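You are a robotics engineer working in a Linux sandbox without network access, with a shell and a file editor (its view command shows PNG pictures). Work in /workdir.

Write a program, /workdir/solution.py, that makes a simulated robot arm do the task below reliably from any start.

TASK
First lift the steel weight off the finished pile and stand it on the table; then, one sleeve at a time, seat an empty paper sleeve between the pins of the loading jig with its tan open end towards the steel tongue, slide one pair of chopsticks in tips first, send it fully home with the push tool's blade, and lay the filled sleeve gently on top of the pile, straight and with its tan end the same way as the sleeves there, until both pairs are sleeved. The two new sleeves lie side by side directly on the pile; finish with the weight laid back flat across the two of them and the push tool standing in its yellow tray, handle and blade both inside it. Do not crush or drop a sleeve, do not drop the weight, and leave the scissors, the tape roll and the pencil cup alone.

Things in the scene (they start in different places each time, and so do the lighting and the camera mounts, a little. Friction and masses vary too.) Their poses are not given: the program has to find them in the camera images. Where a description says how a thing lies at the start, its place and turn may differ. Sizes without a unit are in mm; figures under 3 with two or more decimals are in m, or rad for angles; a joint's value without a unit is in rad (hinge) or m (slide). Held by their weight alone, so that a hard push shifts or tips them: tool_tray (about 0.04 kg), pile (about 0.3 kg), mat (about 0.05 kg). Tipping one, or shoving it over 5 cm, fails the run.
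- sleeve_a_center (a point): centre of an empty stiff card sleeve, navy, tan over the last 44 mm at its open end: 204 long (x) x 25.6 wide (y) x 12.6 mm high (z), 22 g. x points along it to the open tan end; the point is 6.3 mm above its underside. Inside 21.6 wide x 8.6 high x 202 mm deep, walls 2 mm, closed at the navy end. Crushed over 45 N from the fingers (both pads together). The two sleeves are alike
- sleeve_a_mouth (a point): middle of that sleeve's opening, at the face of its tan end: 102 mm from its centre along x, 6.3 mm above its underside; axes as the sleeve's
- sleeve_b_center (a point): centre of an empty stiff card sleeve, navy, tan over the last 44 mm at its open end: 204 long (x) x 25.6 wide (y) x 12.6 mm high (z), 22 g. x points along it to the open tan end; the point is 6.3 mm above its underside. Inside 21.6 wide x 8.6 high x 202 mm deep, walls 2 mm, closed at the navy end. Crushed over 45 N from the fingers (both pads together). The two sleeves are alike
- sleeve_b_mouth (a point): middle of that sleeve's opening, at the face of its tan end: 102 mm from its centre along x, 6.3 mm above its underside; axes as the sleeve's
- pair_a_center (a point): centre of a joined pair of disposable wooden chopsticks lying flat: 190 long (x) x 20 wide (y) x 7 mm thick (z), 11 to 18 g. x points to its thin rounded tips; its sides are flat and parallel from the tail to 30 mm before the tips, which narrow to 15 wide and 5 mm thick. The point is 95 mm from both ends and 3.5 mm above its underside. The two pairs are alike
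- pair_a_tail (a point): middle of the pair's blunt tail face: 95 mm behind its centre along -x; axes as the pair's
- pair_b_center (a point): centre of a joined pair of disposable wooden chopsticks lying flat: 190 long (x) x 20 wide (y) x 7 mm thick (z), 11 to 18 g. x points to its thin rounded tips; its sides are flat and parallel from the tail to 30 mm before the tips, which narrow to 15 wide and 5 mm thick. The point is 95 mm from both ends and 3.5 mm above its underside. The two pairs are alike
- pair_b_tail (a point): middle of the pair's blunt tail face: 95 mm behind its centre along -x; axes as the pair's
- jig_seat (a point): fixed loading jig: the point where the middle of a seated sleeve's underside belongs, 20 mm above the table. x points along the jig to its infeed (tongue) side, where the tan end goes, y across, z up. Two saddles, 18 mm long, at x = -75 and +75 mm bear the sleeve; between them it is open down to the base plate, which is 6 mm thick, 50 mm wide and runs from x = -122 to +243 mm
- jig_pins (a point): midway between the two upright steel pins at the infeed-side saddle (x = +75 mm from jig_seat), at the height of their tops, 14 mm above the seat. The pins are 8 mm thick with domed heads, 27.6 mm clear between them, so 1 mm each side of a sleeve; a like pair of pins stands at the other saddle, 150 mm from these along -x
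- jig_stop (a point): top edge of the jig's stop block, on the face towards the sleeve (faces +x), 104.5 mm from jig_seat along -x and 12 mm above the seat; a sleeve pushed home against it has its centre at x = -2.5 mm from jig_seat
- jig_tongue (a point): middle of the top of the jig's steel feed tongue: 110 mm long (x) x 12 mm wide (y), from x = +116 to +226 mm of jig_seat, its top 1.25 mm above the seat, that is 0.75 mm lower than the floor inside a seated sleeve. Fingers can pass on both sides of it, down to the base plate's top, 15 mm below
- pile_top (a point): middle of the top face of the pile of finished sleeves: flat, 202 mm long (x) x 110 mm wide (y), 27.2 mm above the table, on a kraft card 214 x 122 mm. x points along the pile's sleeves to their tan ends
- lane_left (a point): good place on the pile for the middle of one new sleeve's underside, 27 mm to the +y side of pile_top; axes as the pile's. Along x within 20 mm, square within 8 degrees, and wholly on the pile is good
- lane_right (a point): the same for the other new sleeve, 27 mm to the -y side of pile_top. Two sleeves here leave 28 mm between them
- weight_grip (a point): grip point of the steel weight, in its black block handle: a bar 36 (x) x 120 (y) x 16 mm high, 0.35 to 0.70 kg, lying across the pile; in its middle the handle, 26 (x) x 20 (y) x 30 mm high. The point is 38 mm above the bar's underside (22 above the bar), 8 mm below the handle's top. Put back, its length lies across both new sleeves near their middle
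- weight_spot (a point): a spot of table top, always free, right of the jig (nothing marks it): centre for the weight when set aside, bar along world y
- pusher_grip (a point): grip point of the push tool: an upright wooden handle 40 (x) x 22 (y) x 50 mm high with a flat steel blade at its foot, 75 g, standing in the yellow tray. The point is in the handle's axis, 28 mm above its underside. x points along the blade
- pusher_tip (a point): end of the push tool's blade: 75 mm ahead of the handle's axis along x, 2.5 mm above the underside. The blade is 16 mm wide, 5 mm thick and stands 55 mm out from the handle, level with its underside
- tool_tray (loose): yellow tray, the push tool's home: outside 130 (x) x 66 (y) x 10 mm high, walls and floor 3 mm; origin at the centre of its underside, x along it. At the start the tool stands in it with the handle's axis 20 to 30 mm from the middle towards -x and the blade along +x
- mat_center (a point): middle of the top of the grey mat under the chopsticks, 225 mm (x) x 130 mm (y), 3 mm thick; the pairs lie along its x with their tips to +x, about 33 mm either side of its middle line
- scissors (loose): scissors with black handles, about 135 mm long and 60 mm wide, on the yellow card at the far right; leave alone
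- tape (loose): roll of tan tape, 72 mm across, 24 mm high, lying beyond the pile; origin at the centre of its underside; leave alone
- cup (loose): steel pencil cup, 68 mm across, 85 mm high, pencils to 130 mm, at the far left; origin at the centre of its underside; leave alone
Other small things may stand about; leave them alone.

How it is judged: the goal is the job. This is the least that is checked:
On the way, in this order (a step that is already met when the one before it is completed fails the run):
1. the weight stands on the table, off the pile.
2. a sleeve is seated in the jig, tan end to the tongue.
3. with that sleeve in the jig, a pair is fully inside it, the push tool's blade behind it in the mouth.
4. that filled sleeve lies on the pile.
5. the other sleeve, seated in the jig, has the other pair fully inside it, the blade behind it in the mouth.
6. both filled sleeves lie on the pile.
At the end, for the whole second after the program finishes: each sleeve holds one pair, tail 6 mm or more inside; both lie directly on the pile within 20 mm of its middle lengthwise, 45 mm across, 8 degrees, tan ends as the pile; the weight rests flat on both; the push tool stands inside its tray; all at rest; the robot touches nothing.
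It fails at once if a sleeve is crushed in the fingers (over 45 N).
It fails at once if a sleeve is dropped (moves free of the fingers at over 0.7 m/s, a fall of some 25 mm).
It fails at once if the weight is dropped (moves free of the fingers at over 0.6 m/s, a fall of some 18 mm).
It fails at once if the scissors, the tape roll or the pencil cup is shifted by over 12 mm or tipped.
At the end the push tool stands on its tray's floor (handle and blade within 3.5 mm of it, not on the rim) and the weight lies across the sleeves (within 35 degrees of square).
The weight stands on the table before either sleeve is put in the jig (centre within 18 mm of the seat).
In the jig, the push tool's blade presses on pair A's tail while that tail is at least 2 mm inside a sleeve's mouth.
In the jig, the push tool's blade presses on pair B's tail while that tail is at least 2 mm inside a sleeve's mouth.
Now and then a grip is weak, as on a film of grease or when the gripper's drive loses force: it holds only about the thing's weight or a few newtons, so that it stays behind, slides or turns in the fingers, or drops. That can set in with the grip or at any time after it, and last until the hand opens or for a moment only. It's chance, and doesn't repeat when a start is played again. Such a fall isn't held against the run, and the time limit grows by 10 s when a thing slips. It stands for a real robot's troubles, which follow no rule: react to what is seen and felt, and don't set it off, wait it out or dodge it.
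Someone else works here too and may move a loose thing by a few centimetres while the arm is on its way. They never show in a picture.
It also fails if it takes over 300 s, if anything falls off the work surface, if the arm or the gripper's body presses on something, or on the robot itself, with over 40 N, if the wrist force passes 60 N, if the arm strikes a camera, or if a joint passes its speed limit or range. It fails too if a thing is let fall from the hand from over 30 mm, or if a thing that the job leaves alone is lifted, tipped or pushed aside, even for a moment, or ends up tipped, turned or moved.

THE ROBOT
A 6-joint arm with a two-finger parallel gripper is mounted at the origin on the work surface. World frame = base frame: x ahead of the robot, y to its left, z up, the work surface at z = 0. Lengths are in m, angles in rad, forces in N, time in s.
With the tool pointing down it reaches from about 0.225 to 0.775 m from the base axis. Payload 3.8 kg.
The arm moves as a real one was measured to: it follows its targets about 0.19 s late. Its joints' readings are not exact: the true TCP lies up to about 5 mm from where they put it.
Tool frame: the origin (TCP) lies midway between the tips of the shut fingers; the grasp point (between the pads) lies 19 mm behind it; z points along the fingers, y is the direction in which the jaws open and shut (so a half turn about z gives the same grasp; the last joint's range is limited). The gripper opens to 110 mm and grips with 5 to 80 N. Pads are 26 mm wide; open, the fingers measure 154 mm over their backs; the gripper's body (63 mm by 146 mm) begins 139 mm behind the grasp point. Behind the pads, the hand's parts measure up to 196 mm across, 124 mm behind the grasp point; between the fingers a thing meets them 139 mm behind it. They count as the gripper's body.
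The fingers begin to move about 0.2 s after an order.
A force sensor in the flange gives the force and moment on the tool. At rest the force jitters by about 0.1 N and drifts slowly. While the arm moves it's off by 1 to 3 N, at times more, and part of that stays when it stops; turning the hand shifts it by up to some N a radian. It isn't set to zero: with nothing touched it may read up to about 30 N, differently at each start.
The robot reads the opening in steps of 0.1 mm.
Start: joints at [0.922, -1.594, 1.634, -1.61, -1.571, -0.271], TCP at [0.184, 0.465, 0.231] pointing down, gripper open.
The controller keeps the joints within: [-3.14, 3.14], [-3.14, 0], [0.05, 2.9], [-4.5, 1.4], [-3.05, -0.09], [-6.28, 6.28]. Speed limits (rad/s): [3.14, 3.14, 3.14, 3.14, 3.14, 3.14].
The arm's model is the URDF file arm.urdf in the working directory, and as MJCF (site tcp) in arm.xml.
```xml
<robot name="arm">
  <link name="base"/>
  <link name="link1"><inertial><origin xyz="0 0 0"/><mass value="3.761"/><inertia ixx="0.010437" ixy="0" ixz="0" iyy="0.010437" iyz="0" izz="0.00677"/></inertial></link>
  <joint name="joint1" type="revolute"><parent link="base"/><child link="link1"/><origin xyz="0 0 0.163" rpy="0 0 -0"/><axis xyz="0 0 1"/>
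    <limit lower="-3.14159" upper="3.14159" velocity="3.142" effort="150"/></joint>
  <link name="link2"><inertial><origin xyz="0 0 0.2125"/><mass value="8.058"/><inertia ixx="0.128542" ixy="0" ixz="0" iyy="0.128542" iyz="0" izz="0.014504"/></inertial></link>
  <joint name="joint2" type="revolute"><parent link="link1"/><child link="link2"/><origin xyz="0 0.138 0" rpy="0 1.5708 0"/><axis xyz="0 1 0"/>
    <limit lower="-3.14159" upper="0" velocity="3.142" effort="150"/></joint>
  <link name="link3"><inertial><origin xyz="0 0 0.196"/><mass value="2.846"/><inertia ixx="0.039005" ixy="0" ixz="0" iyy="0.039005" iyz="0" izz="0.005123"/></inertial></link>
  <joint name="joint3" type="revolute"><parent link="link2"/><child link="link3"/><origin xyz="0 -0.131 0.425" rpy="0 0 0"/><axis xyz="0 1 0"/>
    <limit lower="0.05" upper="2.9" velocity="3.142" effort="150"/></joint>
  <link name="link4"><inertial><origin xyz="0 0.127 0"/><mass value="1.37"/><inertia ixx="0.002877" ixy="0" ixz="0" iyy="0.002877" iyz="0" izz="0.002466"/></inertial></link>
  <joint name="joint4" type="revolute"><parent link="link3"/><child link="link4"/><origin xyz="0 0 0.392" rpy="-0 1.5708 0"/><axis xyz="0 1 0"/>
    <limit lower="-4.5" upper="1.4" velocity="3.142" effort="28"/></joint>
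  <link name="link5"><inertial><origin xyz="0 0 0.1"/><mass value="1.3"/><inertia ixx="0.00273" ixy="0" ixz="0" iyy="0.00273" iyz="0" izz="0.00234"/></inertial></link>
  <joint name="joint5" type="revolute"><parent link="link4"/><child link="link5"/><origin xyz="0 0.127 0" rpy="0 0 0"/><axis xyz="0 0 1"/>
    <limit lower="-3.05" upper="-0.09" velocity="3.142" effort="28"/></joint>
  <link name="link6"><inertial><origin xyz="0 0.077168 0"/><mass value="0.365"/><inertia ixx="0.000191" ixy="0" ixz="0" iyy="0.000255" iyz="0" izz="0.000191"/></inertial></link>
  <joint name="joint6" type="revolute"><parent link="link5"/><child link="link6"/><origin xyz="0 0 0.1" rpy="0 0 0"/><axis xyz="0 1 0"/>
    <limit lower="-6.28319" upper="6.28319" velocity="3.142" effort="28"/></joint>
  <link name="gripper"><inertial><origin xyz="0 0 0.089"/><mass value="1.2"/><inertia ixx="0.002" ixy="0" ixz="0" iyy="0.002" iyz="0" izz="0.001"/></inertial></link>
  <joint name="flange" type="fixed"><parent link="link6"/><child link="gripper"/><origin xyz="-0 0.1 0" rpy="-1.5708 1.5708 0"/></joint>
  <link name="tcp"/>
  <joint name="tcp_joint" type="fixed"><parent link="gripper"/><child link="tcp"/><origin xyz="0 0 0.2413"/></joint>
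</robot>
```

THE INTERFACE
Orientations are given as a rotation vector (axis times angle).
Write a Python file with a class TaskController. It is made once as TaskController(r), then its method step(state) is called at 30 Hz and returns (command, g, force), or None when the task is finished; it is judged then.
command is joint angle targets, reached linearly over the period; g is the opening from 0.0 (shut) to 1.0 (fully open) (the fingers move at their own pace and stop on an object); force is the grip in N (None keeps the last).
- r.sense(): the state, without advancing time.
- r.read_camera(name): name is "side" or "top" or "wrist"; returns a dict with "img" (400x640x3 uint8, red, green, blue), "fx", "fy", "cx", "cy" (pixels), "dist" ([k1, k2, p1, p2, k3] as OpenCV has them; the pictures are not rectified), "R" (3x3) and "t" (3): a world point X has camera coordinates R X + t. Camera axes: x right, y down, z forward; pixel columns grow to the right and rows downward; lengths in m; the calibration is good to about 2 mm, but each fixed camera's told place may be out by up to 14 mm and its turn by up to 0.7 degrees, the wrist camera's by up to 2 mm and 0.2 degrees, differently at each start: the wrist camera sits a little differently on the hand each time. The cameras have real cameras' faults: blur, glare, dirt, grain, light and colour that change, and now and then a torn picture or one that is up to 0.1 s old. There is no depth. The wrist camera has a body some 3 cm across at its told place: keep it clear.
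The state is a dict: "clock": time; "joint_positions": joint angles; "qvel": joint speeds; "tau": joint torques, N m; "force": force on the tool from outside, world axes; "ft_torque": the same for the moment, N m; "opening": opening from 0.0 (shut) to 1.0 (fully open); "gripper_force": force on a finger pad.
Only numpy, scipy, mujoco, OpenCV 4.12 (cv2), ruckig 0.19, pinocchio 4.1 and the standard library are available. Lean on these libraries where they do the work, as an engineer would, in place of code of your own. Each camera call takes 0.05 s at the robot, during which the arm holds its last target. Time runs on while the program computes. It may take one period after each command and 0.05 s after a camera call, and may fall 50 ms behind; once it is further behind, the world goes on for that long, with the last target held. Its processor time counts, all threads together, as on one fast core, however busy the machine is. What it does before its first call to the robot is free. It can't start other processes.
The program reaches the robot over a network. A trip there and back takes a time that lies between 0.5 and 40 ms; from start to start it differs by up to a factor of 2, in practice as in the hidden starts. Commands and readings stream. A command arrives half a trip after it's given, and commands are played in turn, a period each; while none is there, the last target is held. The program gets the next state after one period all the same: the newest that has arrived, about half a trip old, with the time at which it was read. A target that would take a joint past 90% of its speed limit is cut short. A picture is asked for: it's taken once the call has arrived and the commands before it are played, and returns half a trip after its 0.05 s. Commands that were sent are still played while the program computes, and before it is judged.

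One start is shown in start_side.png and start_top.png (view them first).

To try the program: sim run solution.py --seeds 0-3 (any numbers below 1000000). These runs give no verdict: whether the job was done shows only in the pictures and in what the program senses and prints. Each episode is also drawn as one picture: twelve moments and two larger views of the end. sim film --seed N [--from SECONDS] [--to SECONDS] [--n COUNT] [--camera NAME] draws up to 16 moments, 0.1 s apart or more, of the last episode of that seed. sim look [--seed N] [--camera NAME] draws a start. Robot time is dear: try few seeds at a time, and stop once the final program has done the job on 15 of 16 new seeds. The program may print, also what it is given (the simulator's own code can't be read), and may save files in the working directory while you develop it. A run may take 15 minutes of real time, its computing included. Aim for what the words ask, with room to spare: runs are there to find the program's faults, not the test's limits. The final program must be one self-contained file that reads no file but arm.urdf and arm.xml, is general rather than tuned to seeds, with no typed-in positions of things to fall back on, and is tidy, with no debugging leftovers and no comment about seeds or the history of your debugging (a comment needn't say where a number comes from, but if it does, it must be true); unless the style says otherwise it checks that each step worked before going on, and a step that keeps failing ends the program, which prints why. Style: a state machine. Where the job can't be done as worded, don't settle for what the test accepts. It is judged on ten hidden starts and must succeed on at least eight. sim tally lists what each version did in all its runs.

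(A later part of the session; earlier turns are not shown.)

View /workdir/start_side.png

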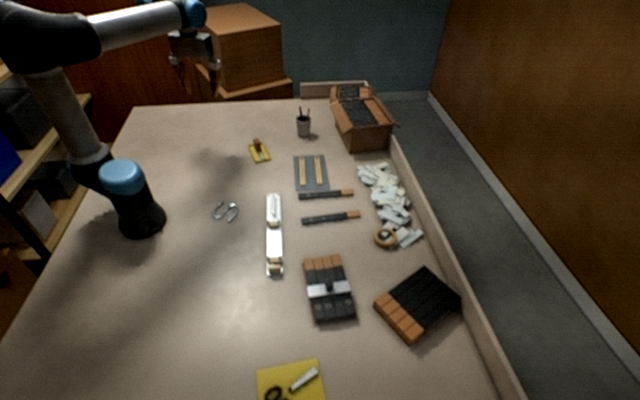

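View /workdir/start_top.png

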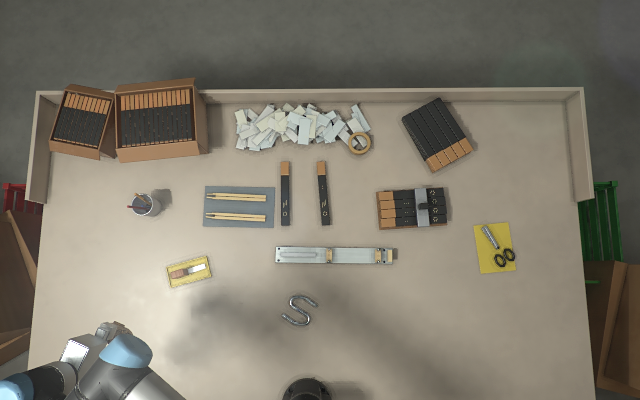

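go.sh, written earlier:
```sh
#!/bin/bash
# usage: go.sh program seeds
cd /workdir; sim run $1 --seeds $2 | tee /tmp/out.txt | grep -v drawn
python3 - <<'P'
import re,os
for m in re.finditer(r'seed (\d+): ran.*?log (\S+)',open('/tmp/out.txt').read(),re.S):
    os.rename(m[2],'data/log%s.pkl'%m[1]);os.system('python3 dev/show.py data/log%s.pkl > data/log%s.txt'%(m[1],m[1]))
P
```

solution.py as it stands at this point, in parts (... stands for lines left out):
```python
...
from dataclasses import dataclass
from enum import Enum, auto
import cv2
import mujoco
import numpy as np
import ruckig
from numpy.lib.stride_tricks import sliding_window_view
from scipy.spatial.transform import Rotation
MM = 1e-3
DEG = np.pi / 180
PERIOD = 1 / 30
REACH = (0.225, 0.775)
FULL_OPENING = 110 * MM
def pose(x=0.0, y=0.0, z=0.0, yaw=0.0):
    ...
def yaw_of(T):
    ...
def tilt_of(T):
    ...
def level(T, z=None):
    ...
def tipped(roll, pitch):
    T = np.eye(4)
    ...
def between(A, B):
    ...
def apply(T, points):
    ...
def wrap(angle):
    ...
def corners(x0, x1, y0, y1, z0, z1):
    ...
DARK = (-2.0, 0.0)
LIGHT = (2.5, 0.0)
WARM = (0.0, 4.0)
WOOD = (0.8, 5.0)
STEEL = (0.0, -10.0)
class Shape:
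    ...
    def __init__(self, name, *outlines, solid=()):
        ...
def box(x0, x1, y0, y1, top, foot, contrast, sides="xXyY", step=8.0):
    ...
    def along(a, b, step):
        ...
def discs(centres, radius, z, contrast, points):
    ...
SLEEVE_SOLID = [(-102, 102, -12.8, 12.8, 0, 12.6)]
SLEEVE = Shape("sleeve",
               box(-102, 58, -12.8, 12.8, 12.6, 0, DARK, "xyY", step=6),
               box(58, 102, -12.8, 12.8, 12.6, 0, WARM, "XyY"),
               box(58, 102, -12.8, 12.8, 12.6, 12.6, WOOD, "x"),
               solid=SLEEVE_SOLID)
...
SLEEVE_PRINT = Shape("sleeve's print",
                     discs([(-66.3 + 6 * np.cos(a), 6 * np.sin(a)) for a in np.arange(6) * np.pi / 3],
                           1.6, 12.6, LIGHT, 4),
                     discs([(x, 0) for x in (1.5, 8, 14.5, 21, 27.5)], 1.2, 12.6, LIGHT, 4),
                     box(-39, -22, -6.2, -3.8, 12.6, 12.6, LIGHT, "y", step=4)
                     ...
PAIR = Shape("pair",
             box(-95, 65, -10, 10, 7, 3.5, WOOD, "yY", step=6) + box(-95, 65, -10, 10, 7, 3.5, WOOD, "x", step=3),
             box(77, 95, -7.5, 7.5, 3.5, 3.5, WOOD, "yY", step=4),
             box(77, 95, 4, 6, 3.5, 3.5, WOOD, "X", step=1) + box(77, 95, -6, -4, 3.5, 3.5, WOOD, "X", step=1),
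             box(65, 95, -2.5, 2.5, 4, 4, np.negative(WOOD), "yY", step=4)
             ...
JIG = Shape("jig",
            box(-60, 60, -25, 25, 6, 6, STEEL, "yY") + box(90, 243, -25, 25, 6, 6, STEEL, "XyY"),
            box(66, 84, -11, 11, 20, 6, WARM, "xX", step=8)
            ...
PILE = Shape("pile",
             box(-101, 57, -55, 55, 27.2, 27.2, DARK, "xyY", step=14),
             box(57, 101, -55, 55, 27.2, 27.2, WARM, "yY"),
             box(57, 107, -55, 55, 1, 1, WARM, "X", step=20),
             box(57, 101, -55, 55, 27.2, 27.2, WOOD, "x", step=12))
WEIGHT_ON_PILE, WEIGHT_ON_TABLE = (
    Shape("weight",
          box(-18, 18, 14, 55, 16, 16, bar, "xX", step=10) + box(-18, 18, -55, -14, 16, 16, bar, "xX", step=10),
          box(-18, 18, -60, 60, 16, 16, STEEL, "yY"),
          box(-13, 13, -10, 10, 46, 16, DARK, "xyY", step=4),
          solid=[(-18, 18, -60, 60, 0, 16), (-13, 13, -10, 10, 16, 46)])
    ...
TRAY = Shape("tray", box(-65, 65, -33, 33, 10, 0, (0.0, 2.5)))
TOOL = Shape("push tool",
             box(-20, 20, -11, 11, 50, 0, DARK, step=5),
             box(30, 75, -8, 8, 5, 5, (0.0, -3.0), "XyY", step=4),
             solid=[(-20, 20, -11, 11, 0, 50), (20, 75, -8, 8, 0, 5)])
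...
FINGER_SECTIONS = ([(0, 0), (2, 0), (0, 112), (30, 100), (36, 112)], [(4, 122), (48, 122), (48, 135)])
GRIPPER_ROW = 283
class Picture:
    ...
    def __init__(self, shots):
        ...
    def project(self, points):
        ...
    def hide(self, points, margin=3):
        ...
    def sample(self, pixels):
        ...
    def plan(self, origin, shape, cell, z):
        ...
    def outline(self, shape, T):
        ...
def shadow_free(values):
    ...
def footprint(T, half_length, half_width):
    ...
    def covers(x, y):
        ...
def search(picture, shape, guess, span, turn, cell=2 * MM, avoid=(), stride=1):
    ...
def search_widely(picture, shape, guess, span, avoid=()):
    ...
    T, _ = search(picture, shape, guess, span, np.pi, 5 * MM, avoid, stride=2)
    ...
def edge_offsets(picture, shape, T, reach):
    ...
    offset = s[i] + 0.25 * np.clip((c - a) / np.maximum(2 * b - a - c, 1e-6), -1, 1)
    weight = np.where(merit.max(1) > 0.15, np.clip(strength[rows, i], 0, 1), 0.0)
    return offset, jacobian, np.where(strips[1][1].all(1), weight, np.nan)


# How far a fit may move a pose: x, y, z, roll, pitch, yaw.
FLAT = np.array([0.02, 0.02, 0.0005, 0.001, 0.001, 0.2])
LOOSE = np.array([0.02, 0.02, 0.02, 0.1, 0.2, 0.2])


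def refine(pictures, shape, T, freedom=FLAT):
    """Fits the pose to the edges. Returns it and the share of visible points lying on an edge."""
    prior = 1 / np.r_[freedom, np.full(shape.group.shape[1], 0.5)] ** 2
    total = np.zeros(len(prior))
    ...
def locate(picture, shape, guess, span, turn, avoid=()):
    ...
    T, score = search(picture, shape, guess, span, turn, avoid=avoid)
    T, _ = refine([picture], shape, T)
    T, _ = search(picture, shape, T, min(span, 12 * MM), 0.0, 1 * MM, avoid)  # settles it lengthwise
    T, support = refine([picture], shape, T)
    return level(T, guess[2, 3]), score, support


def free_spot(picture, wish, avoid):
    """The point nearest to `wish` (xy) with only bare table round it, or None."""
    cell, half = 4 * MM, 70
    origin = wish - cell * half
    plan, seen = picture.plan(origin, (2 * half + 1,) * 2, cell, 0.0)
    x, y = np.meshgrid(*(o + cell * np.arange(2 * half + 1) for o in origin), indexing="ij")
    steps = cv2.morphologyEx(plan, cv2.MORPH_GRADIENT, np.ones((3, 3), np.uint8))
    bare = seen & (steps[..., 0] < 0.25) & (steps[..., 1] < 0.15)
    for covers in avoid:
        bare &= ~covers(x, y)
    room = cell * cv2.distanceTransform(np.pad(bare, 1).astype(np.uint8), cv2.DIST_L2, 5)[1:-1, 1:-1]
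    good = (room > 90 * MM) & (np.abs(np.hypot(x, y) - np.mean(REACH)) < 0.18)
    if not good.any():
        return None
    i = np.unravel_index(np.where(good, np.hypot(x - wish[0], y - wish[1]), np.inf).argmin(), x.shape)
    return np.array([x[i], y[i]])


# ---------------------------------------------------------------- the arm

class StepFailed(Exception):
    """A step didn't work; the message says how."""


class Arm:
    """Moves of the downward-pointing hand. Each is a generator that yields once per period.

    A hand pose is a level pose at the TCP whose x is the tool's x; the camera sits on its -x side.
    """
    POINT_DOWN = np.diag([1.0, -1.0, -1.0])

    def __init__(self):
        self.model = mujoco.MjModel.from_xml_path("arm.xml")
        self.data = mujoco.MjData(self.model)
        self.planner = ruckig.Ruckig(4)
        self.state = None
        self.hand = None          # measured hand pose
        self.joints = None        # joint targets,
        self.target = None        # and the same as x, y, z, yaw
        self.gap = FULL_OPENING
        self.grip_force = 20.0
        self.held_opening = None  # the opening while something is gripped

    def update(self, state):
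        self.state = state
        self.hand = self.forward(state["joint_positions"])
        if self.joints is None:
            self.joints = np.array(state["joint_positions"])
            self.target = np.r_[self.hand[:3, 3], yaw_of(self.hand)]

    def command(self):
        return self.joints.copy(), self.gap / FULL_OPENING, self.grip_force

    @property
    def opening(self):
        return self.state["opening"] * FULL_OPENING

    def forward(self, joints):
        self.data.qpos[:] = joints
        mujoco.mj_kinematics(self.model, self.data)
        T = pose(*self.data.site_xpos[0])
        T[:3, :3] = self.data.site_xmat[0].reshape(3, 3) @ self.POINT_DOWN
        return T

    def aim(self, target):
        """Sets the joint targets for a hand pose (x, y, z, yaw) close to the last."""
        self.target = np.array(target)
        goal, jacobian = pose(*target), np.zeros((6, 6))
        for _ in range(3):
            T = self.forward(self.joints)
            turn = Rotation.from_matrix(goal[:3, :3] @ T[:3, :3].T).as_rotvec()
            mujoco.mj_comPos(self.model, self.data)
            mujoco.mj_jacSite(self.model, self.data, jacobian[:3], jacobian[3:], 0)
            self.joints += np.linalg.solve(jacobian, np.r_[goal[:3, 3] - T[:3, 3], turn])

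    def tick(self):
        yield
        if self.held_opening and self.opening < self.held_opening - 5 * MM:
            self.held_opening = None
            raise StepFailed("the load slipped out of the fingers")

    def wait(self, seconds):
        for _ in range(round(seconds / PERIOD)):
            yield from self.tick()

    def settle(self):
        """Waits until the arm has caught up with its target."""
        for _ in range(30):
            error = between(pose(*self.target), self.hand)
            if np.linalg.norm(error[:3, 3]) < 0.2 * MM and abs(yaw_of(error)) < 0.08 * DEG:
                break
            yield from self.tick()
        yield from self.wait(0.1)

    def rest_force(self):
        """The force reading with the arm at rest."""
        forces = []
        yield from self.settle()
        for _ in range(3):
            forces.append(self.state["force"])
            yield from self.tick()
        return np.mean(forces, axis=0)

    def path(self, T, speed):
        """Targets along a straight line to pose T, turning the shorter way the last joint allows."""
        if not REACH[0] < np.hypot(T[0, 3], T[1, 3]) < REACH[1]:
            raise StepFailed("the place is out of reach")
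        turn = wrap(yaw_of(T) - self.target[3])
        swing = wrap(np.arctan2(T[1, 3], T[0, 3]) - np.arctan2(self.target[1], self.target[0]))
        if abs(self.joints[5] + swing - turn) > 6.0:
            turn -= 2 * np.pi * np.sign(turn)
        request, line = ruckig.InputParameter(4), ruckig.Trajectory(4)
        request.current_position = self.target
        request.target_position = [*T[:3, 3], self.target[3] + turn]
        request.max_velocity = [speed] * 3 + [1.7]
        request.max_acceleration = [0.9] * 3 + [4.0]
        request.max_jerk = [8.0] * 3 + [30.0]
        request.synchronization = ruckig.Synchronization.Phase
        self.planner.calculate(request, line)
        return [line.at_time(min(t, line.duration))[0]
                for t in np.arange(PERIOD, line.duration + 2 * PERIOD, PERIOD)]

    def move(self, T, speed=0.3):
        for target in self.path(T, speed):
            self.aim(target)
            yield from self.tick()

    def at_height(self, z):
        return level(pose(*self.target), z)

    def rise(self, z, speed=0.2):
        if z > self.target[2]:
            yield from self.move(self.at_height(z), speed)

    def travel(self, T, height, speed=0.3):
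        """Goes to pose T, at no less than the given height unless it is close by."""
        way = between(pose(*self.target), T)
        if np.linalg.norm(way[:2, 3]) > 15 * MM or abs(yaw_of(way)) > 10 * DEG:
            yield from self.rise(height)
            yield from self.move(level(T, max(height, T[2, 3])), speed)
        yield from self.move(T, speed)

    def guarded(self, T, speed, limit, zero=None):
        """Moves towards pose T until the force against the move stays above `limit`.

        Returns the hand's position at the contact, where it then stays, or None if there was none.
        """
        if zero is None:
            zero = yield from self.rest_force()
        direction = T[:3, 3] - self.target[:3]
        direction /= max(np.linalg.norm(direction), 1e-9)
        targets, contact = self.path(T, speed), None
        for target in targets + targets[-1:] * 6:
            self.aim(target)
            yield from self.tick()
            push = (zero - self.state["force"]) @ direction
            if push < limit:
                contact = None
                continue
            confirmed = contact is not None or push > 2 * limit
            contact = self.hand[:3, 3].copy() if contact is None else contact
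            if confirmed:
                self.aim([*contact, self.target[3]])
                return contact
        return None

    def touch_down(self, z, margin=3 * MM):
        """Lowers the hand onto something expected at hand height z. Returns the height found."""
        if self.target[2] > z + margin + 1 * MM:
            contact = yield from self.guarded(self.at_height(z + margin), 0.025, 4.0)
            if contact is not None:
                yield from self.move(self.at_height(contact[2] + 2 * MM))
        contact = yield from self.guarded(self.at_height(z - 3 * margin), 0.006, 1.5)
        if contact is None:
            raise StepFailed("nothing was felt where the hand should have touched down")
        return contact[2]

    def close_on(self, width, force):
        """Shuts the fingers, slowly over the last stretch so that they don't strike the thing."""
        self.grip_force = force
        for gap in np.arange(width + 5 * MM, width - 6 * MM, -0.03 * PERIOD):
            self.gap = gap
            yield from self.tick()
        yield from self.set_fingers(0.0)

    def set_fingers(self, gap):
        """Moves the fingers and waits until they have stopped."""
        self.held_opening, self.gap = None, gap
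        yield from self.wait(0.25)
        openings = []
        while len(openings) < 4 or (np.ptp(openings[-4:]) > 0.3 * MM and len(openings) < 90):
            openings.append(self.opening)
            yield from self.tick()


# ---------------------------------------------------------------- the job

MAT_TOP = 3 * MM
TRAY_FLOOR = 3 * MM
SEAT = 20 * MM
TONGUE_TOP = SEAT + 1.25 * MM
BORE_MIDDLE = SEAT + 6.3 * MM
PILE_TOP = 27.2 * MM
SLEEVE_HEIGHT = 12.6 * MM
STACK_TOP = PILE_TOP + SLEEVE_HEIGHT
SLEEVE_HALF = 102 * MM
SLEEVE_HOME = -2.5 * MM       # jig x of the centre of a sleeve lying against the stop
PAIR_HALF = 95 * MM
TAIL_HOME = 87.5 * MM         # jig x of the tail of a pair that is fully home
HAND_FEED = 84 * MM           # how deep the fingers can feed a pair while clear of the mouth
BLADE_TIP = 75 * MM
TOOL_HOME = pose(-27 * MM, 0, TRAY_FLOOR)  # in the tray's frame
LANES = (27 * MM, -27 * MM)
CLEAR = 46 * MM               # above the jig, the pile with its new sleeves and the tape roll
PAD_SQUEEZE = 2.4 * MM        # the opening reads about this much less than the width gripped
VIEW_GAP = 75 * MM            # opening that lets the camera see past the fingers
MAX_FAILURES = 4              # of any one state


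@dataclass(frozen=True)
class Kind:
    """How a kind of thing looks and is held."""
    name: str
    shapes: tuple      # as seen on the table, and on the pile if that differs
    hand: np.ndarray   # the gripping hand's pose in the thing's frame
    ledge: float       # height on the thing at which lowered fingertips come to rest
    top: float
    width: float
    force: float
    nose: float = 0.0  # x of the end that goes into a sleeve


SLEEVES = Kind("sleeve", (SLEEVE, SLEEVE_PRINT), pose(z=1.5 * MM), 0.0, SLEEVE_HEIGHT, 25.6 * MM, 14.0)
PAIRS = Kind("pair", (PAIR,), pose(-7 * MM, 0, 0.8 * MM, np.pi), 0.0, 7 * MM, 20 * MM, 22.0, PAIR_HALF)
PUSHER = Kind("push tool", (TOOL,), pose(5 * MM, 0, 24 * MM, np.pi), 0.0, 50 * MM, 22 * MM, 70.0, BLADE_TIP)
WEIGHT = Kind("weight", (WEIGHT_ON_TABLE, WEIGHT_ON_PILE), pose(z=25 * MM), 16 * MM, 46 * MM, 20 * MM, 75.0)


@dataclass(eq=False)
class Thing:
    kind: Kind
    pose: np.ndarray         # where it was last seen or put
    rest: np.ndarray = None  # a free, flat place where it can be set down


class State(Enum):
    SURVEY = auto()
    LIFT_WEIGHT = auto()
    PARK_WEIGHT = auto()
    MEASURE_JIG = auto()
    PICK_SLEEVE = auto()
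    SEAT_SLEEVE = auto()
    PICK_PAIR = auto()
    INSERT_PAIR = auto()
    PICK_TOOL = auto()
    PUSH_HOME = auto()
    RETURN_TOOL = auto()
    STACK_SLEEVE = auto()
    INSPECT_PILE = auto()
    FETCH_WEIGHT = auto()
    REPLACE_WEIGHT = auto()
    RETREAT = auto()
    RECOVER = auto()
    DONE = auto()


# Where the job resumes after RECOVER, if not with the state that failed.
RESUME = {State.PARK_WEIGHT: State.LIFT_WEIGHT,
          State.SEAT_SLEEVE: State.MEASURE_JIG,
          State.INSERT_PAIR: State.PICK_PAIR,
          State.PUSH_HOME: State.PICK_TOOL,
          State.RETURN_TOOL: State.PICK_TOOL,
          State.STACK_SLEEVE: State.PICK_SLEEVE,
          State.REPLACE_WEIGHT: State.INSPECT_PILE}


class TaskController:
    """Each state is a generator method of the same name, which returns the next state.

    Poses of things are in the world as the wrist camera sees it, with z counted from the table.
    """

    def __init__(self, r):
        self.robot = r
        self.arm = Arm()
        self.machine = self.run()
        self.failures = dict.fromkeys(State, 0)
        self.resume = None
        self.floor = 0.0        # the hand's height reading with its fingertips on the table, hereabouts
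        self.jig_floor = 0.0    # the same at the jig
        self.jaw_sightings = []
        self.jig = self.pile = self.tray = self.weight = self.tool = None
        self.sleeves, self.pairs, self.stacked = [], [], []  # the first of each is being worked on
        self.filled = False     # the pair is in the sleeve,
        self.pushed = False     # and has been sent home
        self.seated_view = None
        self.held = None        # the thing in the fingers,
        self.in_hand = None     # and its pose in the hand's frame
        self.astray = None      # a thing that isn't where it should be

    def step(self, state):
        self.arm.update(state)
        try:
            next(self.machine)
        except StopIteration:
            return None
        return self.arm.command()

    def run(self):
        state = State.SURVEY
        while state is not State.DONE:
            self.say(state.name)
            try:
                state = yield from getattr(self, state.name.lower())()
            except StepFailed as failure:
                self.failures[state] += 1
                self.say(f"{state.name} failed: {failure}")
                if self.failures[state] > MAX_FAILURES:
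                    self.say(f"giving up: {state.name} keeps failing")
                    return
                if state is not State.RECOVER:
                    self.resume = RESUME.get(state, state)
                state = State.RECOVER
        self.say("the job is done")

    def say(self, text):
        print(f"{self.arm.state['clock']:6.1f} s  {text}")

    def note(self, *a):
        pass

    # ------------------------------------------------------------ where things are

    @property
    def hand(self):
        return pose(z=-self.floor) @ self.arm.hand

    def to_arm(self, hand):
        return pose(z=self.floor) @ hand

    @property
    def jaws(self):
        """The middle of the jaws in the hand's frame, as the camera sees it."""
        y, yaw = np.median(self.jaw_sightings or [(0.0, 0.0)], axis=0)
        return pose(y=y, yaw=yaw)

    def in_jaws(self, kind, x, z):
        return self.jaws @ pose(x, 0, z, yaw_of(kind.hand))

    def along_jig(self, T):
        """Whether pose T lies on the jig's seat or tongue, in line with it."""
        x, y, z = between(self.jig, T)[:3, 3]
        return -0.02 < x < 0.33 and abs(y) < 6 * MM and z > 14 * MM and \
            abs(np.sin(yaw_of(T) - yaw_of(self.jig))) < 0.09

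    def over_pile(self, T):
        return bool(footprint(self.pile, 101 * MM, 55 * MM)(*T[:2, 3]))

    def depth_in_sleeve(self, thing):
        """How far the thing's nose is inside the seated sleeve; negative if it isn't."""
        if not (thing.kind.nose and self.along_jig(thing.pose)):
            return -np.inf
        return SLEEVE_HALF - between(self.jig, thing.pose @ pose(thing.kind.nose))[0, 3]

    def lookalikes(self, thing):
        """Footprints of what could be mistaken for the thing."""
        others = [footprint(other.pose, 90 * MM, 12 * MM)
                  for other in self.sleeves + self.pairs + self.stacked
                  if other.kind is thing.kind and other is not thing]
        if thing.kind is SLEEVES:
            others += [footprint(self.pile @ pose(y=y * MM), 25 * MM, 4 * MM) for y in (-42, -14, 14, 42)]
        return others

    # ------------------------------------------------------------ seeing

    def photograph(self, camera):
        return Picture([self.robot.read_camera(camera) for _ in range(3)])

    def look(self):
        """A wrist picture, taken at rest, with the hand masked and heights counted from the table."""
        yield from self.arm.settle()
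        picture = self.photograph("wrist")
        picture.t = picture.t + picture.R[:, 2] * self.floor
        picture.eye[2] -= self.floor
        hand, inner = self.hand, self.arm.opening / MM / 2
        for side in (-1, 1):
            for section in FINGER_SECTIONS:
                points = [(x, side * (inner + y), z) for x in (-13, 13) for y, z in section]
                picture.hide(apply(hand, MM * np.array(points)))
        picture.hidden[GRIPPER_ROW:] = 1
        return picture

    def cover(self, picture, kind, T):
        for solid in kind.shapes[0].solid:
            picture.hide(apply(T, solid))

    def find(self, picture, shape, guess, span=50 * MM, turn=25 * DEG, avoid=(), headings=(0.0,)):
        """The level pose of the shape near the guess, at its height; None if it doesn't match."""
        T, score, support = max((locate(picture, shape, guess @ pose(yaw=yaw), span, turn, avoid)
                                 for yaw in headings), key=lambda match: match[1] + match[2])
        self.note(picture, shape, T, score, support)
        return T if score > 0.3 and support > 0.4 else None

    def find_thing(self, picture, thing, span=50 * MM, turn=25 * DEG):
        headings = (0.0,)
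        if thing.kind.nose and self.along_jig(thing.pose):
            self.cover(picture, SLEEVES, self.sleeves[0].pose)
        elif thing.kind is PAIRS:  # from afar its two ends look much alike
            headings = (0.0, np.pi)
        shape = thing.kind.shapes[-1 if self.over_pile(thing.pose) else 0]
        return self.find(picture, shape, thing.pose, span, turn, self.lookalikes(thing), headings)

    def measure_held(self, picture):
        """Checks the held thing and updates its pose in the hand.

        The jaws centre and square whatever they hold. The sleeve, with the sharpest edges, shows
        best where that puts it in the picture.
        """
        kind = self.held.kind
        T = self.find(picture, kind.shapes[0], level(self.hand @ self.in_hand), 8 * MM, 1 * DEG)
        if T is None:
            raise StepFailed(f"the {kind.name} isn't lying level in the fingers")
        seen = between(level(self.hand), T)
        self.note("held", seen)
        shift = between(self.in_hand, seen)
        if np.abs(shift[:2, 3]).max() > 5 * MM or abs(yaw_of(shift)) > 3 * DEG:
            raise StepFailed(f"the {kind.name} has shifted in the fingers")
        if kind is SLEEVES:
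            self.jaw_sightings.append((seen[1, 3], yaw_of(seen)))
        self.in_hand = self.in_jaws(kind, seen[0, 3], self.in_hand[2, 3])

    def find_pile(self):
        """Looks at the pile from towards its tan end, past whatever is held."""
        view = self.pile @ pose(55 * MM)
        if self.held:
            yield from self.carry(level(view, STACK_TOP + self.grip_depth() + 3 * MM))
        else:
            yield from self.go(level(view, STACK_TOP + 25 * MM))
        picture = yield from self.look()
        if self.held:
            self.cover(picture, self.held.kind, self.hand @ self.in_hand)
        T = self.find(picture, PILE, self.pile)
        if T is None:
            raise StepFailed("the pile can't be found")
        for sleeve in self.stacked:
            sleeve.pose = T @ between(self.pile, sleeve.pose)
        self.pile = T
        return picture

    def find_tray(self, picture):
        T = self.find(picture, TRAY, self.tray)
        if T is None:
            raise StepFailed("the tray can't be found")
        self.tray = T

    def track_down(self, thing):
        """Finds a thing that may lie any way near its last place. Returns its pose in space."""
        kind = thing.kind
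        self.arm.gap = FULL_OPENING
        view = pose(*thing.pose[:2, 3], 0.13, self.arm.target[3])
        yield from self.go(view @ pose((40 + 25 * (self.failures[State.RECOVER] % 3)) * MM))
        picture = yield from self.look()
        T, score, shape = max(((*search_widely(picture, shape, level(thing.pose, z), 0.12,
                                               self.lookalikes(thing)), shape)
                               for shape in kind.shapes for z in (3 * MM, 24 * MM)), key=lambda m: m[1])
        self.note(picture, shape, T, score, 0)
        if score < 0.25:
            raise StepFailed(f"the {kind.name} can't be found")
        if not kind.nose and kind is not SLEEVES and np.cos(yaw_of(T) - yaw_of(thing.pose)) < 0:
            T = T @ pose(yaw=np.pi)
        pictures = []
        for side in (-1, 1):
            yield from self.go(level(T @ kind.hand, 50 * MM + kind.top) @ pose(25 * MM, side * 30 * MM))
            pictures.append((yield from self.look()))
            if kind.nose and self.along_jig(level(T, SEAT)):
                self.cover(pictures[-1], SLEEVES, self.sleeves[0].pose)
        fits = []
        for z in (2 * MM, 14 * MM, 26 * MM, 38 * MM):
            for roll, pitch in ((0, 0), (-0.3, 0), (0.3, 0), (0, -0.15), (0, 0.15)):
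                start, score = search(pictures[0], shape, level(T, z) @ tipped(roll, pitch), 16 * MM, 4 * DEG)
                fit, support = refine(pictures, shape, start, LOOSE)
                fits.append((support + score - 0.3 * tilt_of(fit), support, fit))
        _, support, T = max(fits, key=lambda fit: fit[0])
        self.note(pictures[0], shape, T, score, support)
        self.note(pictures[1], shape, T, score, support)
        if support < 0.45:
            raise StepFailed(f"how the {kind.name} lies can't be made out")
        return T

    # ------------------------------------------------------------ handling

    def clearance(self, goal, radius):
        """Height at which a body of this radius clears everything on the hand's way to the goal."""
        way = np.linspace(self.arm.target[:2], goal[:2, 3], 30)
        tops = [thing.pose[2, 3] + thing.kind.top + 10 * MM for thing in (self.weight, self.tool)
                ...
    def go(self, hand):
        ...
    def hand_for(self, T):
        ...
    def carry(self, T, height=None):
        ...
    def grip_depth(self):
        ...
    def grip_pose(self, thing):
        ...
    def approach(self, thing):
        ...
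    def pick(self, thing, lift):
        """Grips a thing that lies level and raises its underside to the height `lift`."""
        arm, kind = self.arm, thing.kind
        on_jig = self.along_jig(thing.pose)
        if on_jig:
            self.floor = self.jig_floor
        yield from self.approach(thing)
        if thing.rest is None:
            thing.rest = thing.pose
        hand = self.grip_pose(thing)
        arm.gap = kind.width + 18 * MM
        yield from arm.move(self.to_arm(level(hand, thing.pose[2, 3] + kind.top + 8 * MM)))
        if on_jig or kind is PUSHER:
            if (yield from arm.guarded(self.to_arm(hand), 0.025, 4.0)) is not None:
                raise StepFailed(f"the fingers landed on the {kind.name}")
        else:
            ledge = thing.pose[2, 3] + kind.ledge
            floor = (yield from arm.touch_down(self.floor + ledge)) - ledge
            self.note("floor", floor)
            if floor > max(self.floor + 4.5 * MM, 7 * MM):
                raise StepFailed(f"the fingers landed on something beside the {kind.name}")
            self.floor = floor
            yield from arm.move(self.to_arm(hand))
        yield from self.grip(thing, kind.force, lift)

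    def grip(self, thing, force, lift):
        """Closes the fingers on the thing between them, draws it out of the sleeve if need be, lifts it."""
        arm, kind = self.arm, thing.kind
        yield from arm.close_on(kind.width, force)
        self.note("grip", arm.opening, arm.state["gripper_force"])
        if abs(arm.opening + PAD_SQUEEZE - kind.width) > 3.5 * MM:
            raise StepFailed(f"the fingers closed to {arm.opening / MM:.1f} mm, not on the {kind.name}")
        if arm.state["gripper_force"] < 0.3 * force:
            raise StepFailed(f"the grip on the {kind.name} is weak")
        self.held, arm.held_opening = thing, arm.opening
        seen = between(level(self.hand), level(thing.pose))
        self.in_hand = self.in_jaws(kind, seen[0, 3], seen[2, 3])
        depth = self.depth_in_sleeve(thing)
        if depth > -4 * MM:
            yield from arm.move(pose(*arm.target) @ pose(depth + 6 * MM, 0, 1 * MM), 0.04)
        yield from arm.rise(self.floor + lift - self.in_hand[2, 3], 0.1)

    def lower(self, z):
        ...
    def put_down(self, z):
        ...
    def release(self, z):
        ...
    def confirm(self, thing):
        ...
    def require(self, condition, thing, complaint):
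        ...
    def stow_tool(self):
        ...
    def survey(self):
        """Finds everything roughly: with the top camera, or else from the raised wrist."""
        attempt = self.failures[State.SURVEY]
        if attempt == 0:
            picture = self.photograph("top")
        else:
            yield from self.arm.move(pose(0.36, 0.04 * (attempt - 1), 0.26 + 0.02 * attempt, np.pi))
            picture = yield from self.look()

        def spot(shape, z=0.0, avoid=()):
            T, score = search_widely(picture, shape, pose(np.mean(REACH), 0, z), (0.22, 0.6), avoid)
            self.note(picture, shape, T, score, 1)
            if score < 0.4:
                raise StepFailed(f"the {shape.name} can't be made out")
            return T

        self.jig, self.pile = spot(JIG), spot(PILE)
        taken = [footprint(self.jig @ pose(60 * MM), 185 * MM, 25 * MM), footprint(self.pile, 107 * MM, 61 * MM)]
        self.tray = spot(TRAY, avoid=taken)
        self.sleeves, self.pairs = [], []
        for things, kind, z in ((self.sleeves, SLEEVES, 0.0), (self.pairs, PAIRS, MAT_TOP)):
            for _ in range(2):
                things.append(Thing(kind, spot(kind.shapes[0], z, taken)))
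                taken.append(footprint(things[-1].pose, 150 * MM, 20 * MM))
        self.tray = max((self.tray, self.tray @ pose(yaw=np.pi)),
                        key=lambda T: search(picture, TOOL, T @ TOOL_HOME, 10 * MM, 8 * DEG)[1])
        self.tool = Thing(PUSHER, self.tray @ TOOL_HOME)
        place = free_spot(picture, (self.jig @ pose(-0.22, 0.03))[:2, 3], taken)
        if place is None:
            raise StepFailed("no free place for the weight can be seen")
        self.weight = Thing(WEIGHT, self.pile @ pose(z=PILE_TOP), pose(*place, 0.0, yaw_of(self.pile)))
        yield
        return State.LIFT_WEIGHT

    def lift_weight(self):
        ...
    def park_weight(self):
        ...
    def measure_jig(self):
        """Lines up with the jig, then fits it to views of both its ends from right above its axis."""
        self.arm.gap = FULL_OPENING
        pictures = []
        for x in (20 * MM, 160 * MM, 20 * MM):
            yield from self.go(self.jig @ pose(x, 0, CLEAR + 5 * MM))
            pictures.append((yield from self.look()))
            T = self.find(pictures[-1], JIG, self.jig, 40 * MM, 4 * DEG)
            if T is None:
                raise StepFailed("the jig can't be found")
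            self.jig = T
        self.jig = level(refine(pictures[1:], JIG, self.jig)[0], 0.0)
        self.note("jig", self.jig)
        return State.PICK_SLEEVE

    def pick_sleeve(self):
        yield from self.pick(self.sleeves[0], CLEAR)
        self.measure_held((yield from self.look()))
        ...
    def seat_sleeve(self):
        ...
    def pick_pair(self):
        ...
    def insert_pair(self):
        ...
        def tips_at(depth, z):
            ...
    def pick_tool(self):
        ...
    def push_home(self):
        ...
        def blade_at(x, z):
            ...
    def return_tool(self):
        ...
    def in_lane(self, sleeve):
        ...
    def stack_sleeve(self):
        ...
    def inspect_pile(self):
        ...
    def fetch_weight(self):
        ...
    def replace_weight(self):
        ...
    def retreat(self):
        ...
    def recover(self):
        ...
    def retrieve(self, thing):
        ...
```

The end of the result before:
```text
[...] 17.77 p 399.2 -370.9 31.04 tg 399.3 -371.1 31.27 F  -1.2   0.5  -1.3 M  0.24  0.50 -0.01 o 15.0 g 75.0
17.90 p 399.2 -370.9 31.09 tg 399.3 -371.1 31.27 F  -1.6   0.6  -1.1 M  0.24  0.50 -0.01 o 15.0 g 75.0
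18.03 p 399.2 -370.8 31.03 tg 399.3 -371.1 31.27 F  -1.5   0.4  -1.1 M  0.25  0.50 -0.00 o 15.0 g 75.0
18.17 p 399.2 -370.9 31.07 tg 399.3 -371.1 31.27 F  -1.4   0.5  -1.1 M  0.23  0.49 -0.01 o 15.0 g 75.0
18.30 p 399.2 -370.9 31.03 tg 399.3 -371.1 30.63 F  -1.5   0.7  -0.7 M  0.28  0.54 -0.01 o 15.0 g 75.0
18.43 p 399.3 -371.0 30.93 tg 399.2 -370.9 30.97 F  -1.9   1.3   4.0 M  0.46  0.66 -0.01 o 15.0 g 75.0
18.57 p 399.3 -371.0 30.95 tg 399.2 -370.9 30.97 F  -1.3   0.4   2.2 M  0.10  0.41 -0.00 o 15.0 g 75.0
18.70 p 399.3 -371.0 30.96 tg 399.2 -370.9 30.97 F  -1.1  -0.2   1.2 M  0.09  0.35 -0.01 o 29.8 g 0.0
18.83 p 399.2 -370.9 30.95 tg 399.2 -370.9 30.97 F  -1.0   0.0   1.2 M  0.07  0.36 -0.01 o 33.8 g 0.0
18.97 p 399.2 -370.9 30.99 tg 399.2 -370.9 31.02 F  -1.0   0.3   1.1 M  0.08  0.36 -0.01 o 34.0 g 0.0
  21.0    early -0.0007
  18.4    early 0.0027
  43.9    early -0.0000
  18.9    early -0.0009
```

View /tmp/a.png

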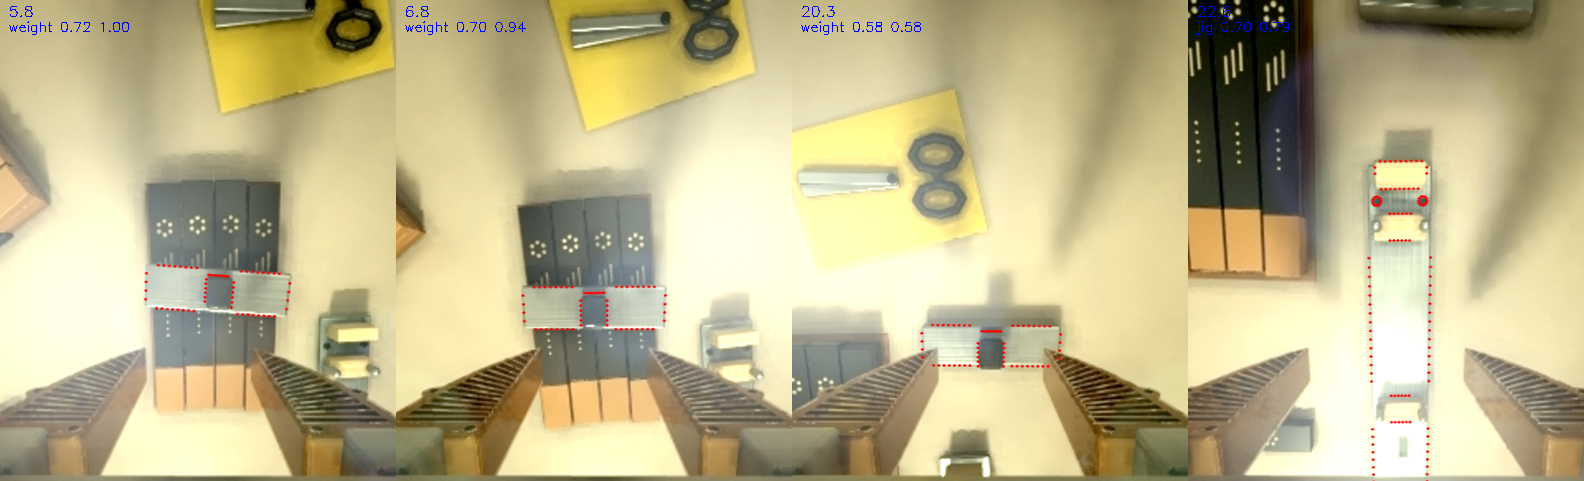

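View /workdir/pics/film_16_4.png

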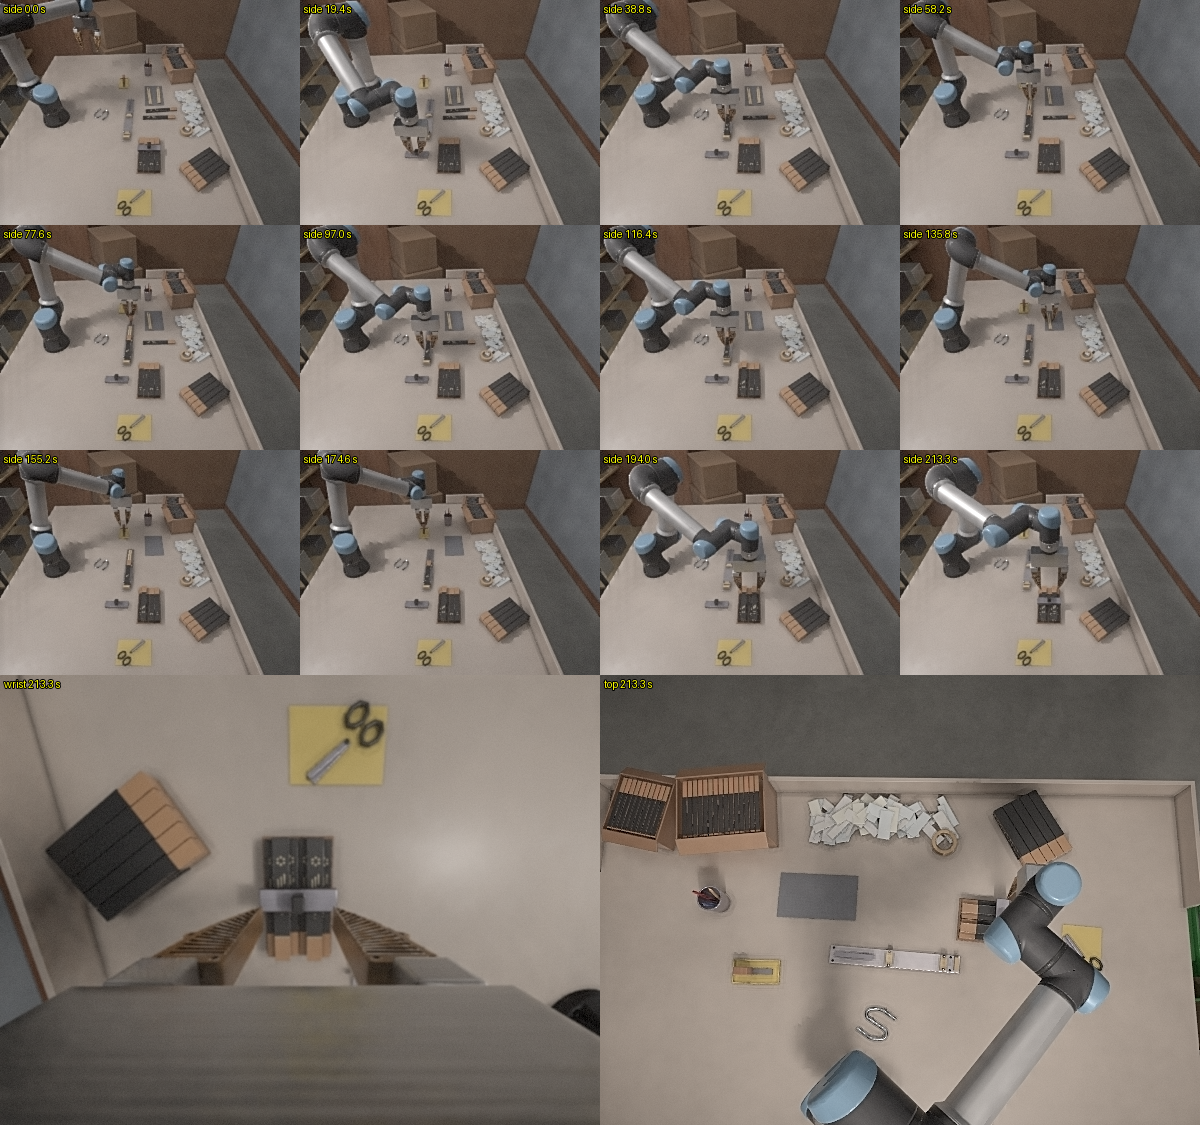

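```bash
cd /workdir; python3 - <<'E'
s=open('solution.py').read()
def rep(a,b,n=1):
    global s
    assert s.count(a)>=1,a
    s=s.replace(a,b)
rep("        for _ in range(30):\n            error","        for _ in range(20):\n            error")
rep('''        others = [footprint(other.pose, 90 * MM, 12 * MM)
                  for other in self.sleeves + self.pairs + self.stacked
                  if other.kind is thing.kind and other is not thing]
''','''        others = [footprint(other.pose, 90 * MM, np.clip(abs(between(other.pose, thing.pose)[1, 3]) / 2,
                                                         5 * MM, 12 * MM if thing is self.astray else 35 * MM))
                  for other in self.sleeves + self.pairs + self.stacked
                  if other.kind is thing.kind and other is not thing]
''')
rep("level(self.hand @ self.in_hand), 8 * MM, 1 * DEG)","level(self.hand @ self.in_hand), 2 * MM, 0.0)")
rep("np.abs(shift[:2, 3]).max() > 5 * MM","abs(shift[0, 3]) > 7 * MM or abs(shift[1, 3]) > 4 * MM")
rep("< 0.3 * force","< 0.6 * force")
rep('''    pose: np.ndarray         # where it was last seen or put
    rest: np.ndarray = None  # a free, flat place where it can be set down
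''','''    pose: np.ndarray  # where it was last seen or put
    rest: np.ndarray  # a free, flat place where it can be set down
''')
rep('''        if thing.rest is None:
            thing.rest = thing.pose
''','''        if thing is not self.weight and not on_jig and not self.over_pile(thing.pose):
            thing.rest = thing.pose
''')
rep('''                things.append(Thing(kind, spot(kind.shapes[0], z, taken)))
                taken.append(footprint(things[-1].pose, 150 * MM, 20 * MM))
''','''                T = spot(kind.shapes[0], z, taken)
                things.append(Thing(kind, T, T))
                taken.append(footprint(T, 150 * MM, 20 * MM))
''')
rep("Thing(PUSHER, self.tray @ TOOL_HOME)","Thing(PUSHER, self.tray @ TOOL_HOME, self.tray @ TOOL_HOME)")
rep('''        pictures = []
        for x in (20 * MM, 160 * MM, 20 * MM):''','''        before, pictures = self.jig, []
        for x in (20 * MM, 160 * MM, 20 * MM):''')
rep('''        self.note("jig", self.jig)
''','''        self.note("jig", self.jig)
        correction = pose(*(self.jig - before)[:2, 3])  # what the survey was out by
        self.pile, self.tray = correction @ self.pile, correction @ self.tray
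        for thing in (*self.sleeves, *self.pairs, self.tool):
            thing.pose, thing.rest = correction @ thing.pose, correction @ thing.rest
''')
a=s.index('    def track_down');b=s.index('    # ------------------------------------------------------------ handling')
s=s[:a]+'''    def track_down(self, thing):
        """Finds a thing that may lie any way near its last place. Returns its pose in space."""
        kind, attempt = thing.kind, self.failures[State.RECOVER]
        self.arm.gap = FULL_OPENING
        yield from self.go(pose(*thing.pose[:2, 3], 0.12, self.arm.target[3]) @ pose((70 + 20 * attempt) * MM))
        picture = yield from self.look()
        avoid = self.lookalikes(thing)
        T, score, shape = max(((*search_widely(picture, shape, level(thing.pose, z), 0.12, avoid), shape)
                               for shape in kind.shapes for z in (3 * MM, 24 * MM)), key=lambda match: match[1])
        self.note(picture, shape, T, score, 0)
        if score < 0.25:
            raise StepFailed(f"the {kind.name} can't be found")
        if kind is WEIGHT and np.cos(yaw_of(T) - yaw_of(self.pile)) < 0:
            T = T @ pose(yaw=np.pi)
        pictures = []
        for x, y in ((15 * MM, -28 * MM), (65 * MM, 28 * MM)):
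            yield from self.go(level(T @ kind.hand, 55 * MM + kind.top) @ pose(x, y))
            pictures.append((yield from self.look()))
            if kind.nose and self.along_jig(level(T, SEAT)):
                self.cover(pictures[-1], SLEEVES, self.sleeves[0].pose)
        T, support = locate_in_space(pictures, shape, T, (0.0, np.pi) if kind is PAIRS else (0.0,))
        self.note(pictures[0], shape, T, score, support)
        self.note(pictures[1], shape, T, score, support)
        if support < 0.4:
            raise StepFailed(f"how the {kind.name} lies can't be made out")
        return T

'''+s[b:]
rep('''def free_spot(''','''def locate_in_space(pictures, shape, guess, headings):
    """Fits height and tilt as well, to pictures from two places. Returns the pose and its support."""
    fits = []
    for yaw in headings:
        for z in (2 * MM, 14 * MM, 26 * MM, 38 * MM):
            for roll, pitch in ((0, 0), (-0.3, 0), (0.3, 0), (0, -0.15), (0, 0.15)):
                start = level(guess, z) @ pose(yaw=yaw) @ tipped(roll, pitch)
                start, _ = search(pictures[-1], shape, start, 16 * MM, 4 * DEG)
                T, support = refine(pictures, shape, start, LOOSE if roll or pitch else LEVEL)
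                score = np.mean([search(picture, shape, T, 0.0, 0.0, 1 * MM)[1] for picture in pictures])
                fits.append((support + score - 0.4 * tilt_of(T), T, support))
    return max(fits, key=lambda fit: fit[0])[1:]


def free_spot(''')
rep("LOOSE = np","LEVEL = np.array([0.02, 0.02, 0.02, 0.001, 0.001, 0.2])\nLOOSE = np")
open('solution.py','w').write(s)

s=open('dev/wrap.py').read()
s+='''
'''
open('dev/inject.py','w').write(s+'''
Logged=TaskController
# (state, nth entry, seconds after entry) per start, keyed by a hash of the first force reading
import json
PLAN=json.load(open('/workdir/dev/plan.json'))
class TaskController(Logged):
    def __init__(s,r):
        super().__init__(r); s.cur=None; s.count={}; s.until=-1; s.plan=None
    def say(s,x):
        super().say(x)
        if x.isupper(): s.cur=x; s.t0=s.arm.state['clock']; s.count[x]=s.count.get(x,0)+1
    def step(s,st):
        if s.plan is None:
            k=0
            while True:
                try: os.mkdir('/workdir/data/claim%d'%k); break
                except FileExistsError: k+=1
            s.plan=PLAN[k%len(PLAN)]; print('plan',s.plan)
        c=super().step(st); t=st['clock']
        if c is None: return c
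        if s.plan and s.cur==s.plan[0][0] and s.held and t-s.t0>s.plan[0][1]:
            print('%.1f drop'%t,s.plan.pop(0)); s.until=t+0.25; s.w=s.held.kind.width+0.003
        if not s.plan and s.cur=='STACK_SLEEVE' and s.stacked and os.path.exists('/workdir/dev/short'): return None
        if t<s.until: return c[0],s.w/0.11,c[2]
        return c
''')
E
cat > dev/plan.json <<'E'
[[["PARK_WEIGHT",0.35],["SEAT_SLEEVE",0.9],["INSERT_PAIR",1.9]],
 [["SEAT_SLEEVE",1.15],["PUSH_HOME",0.3],["STACK_SLEEVE",0.4]],
 [["INSERT_PAIR",2.5],["RETURN_TOOL",0.6],["STACK_SLEEVE",0.7]],
 [["INSERT_PAIR",7.6],["PUSH_HOME",8.5],["STACK_SLEEVE",2.2]]]
E
rm -rf data/claim*; time dev/go.sh dev/inject.py 2,5,6,7
```

```text
seed 2: ran (135.77 s, 2.56 s of it while the program computed)
  peaks (forces smoothed over 0.04 s; joint_speed as a share of its limit): {'wrist_N': 9.11, 'joint_speed': 0.69}; upsets: ['sleeve_a was moved 19 mm at 22.7 s']
  printed:
    plan [['SEAT_SLEEVE', 1.15], ['PUSH_HOME', 0.3], ['STACK_SLEEVE', 0.4]]
    log data/r_3092_798.pkl
    34.3 drop ['SEAT_SLEEVE', 1.15]
      34.8 s  SEAT_SLEEVE failed: the load slipped out of the fingers
    101.8 drop ['PUSH_HOME', 0.3]
     102.3 s  PUSH_HOME failed: the load slipped out of the fingers
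     108.2 s  PICK_TOOL failed: the push tool isn't where it was
     114.8 s  PICK_TOOL failed: the push tool isn't where it was
     121.3 s  PICK_TOOL failed: the push tool isn't where it was
     127.8 s  PICK_TOOL failed: the push tool isn't where it was
     134.3 s  PICK_TOOL failed: the push tool isn't where it was
     134.3 s  giving up: PICK_TOOL keeps failing
seed 5: ran (252.95 s, 2.21 s of it while the program computed)
  peaks (forces smoothed over 0.04 s; joint_speed as a share of its limit): {'wrist_N': 22.37, 'joint_speed': 0.64}
  printed:
    plan [['INSERT_PAIR', 7.6], ['PUSH_HOME', 8.5], ['STACK_SLEEVE', 2.2]]
    log data/r_15971_800.pkl
    56.4 drop ['INSERT_PAIR', 7.6]
    79.6 drop ['PUSH_HOME', 8.5]
      81.3 s  PUSH_HOME failed: the blade stopped 10.6 mm from where the tail belongs
    123.8 drop ['STACK_SLEEVE', 2.2]
     124.3 s  STACK_SLEEVE failed: the load slipped out of the fingers
     133.4 s  RECOVER failed: the fingers closed to 0.5 mm, not on the sleeve
     175.5 s  PUSH_HOME failed: the blade met no stop -5.9 mm from where the tail belongs
     200.9 s  PUSH_HOME failed: the blade met no stop -5.8 mm from where the tail belongs
     226.3 s  PUSH_HOME failed: the blade met no stop -5.8 mm from where the tail belongs
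     251.6 s  PUSH_HOME failed: the blade met no stop -5.9 mm from where the tail belongs
     251.6 s  giving up: PUSH_HOME keeps failing
seed 6: ran (150.48 s, 2.85 s of it while the program computed)
  peaks (forces smoothed over 0.04 s; joint_speed as a share of its limit): {'wrist_N': 9.85, 'joint_speed': 0.7}
  printed:
    plan [['INSERT_PAIR', 2.5], ['RETURN_TOOL', 0.6], ['STACK_SLEEVE', 0.7]]
    log data/r_38137_799.pkl
    52.5 drop ['INSERT_PAIR', 2.5]
      53.1 s  INSERT_PAIR failed: the load slipped out of the fingers
      84.2 s  PICK_TOOL failed: the grip on the push tool is weak
    104.1 drop ['RETURN_TOOL', 0.6]
     104.7 s  RETURN_TOOL failed: the load slipped out of the fingers
     110.1 s  RECOVER failed: how the push tool lies can't be made out
     122.0 s  RECOVER failed: the fingers closed to 0.4 mm, not on the push tool
     134.2 s  RECOVER failed: the fingers closed to 0.4 mm, not on the push tool
     147.9 s  RECOVER failed: the fingers closed to 0.4 mm, not on the push tool
     149.2 s  RECOVER failed: the place is out of reach
     149.2 s  giving up: RECOVER keeps failing
seed 7: ran (294.46 s, 2.47 s of it while the program computed)
  peaks (forces smoothed over 0.04 s; joint_speed as a share of its limit): {'wrist_N': 12.3, 'joint_speed': 0.71}
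  printed:
    plan [['PARK_WEIGHT', 0.35], ['SEAT_SLEEVE', 0.9], ['INSERT_PAIR', 1.9]]
    log data/r_21548_802.pkl
    12.5 drop ['PARK_WEIGHT', 0.35]
      13.1 s  PARK_WEIGHT failed: the load slipped out of the fingers
      37.8 s  LIFT_WEIGHT failed: the grip on the weight is weak
    67.3 drop ['SEAT_SLEEVE', 0.9]
      67.8 s  SEAT_SLEEVE failed: the load slipped out of the fingers
    116.5 drop ['INSERT_PAIR', 1.9]
     117.1 s  INSERT_PAIR failed: the load slipped out of the fingers
     147.4 s  PICK_TOOL failed: the grip on the push tool is weak
     275.1 s  FETCH_WEIGHT failed: the grip on the weight is weak
     293.1 s  the job is done
4 run

real	5m0.969s
user	0m1.638s
sys	0m0.228s
```

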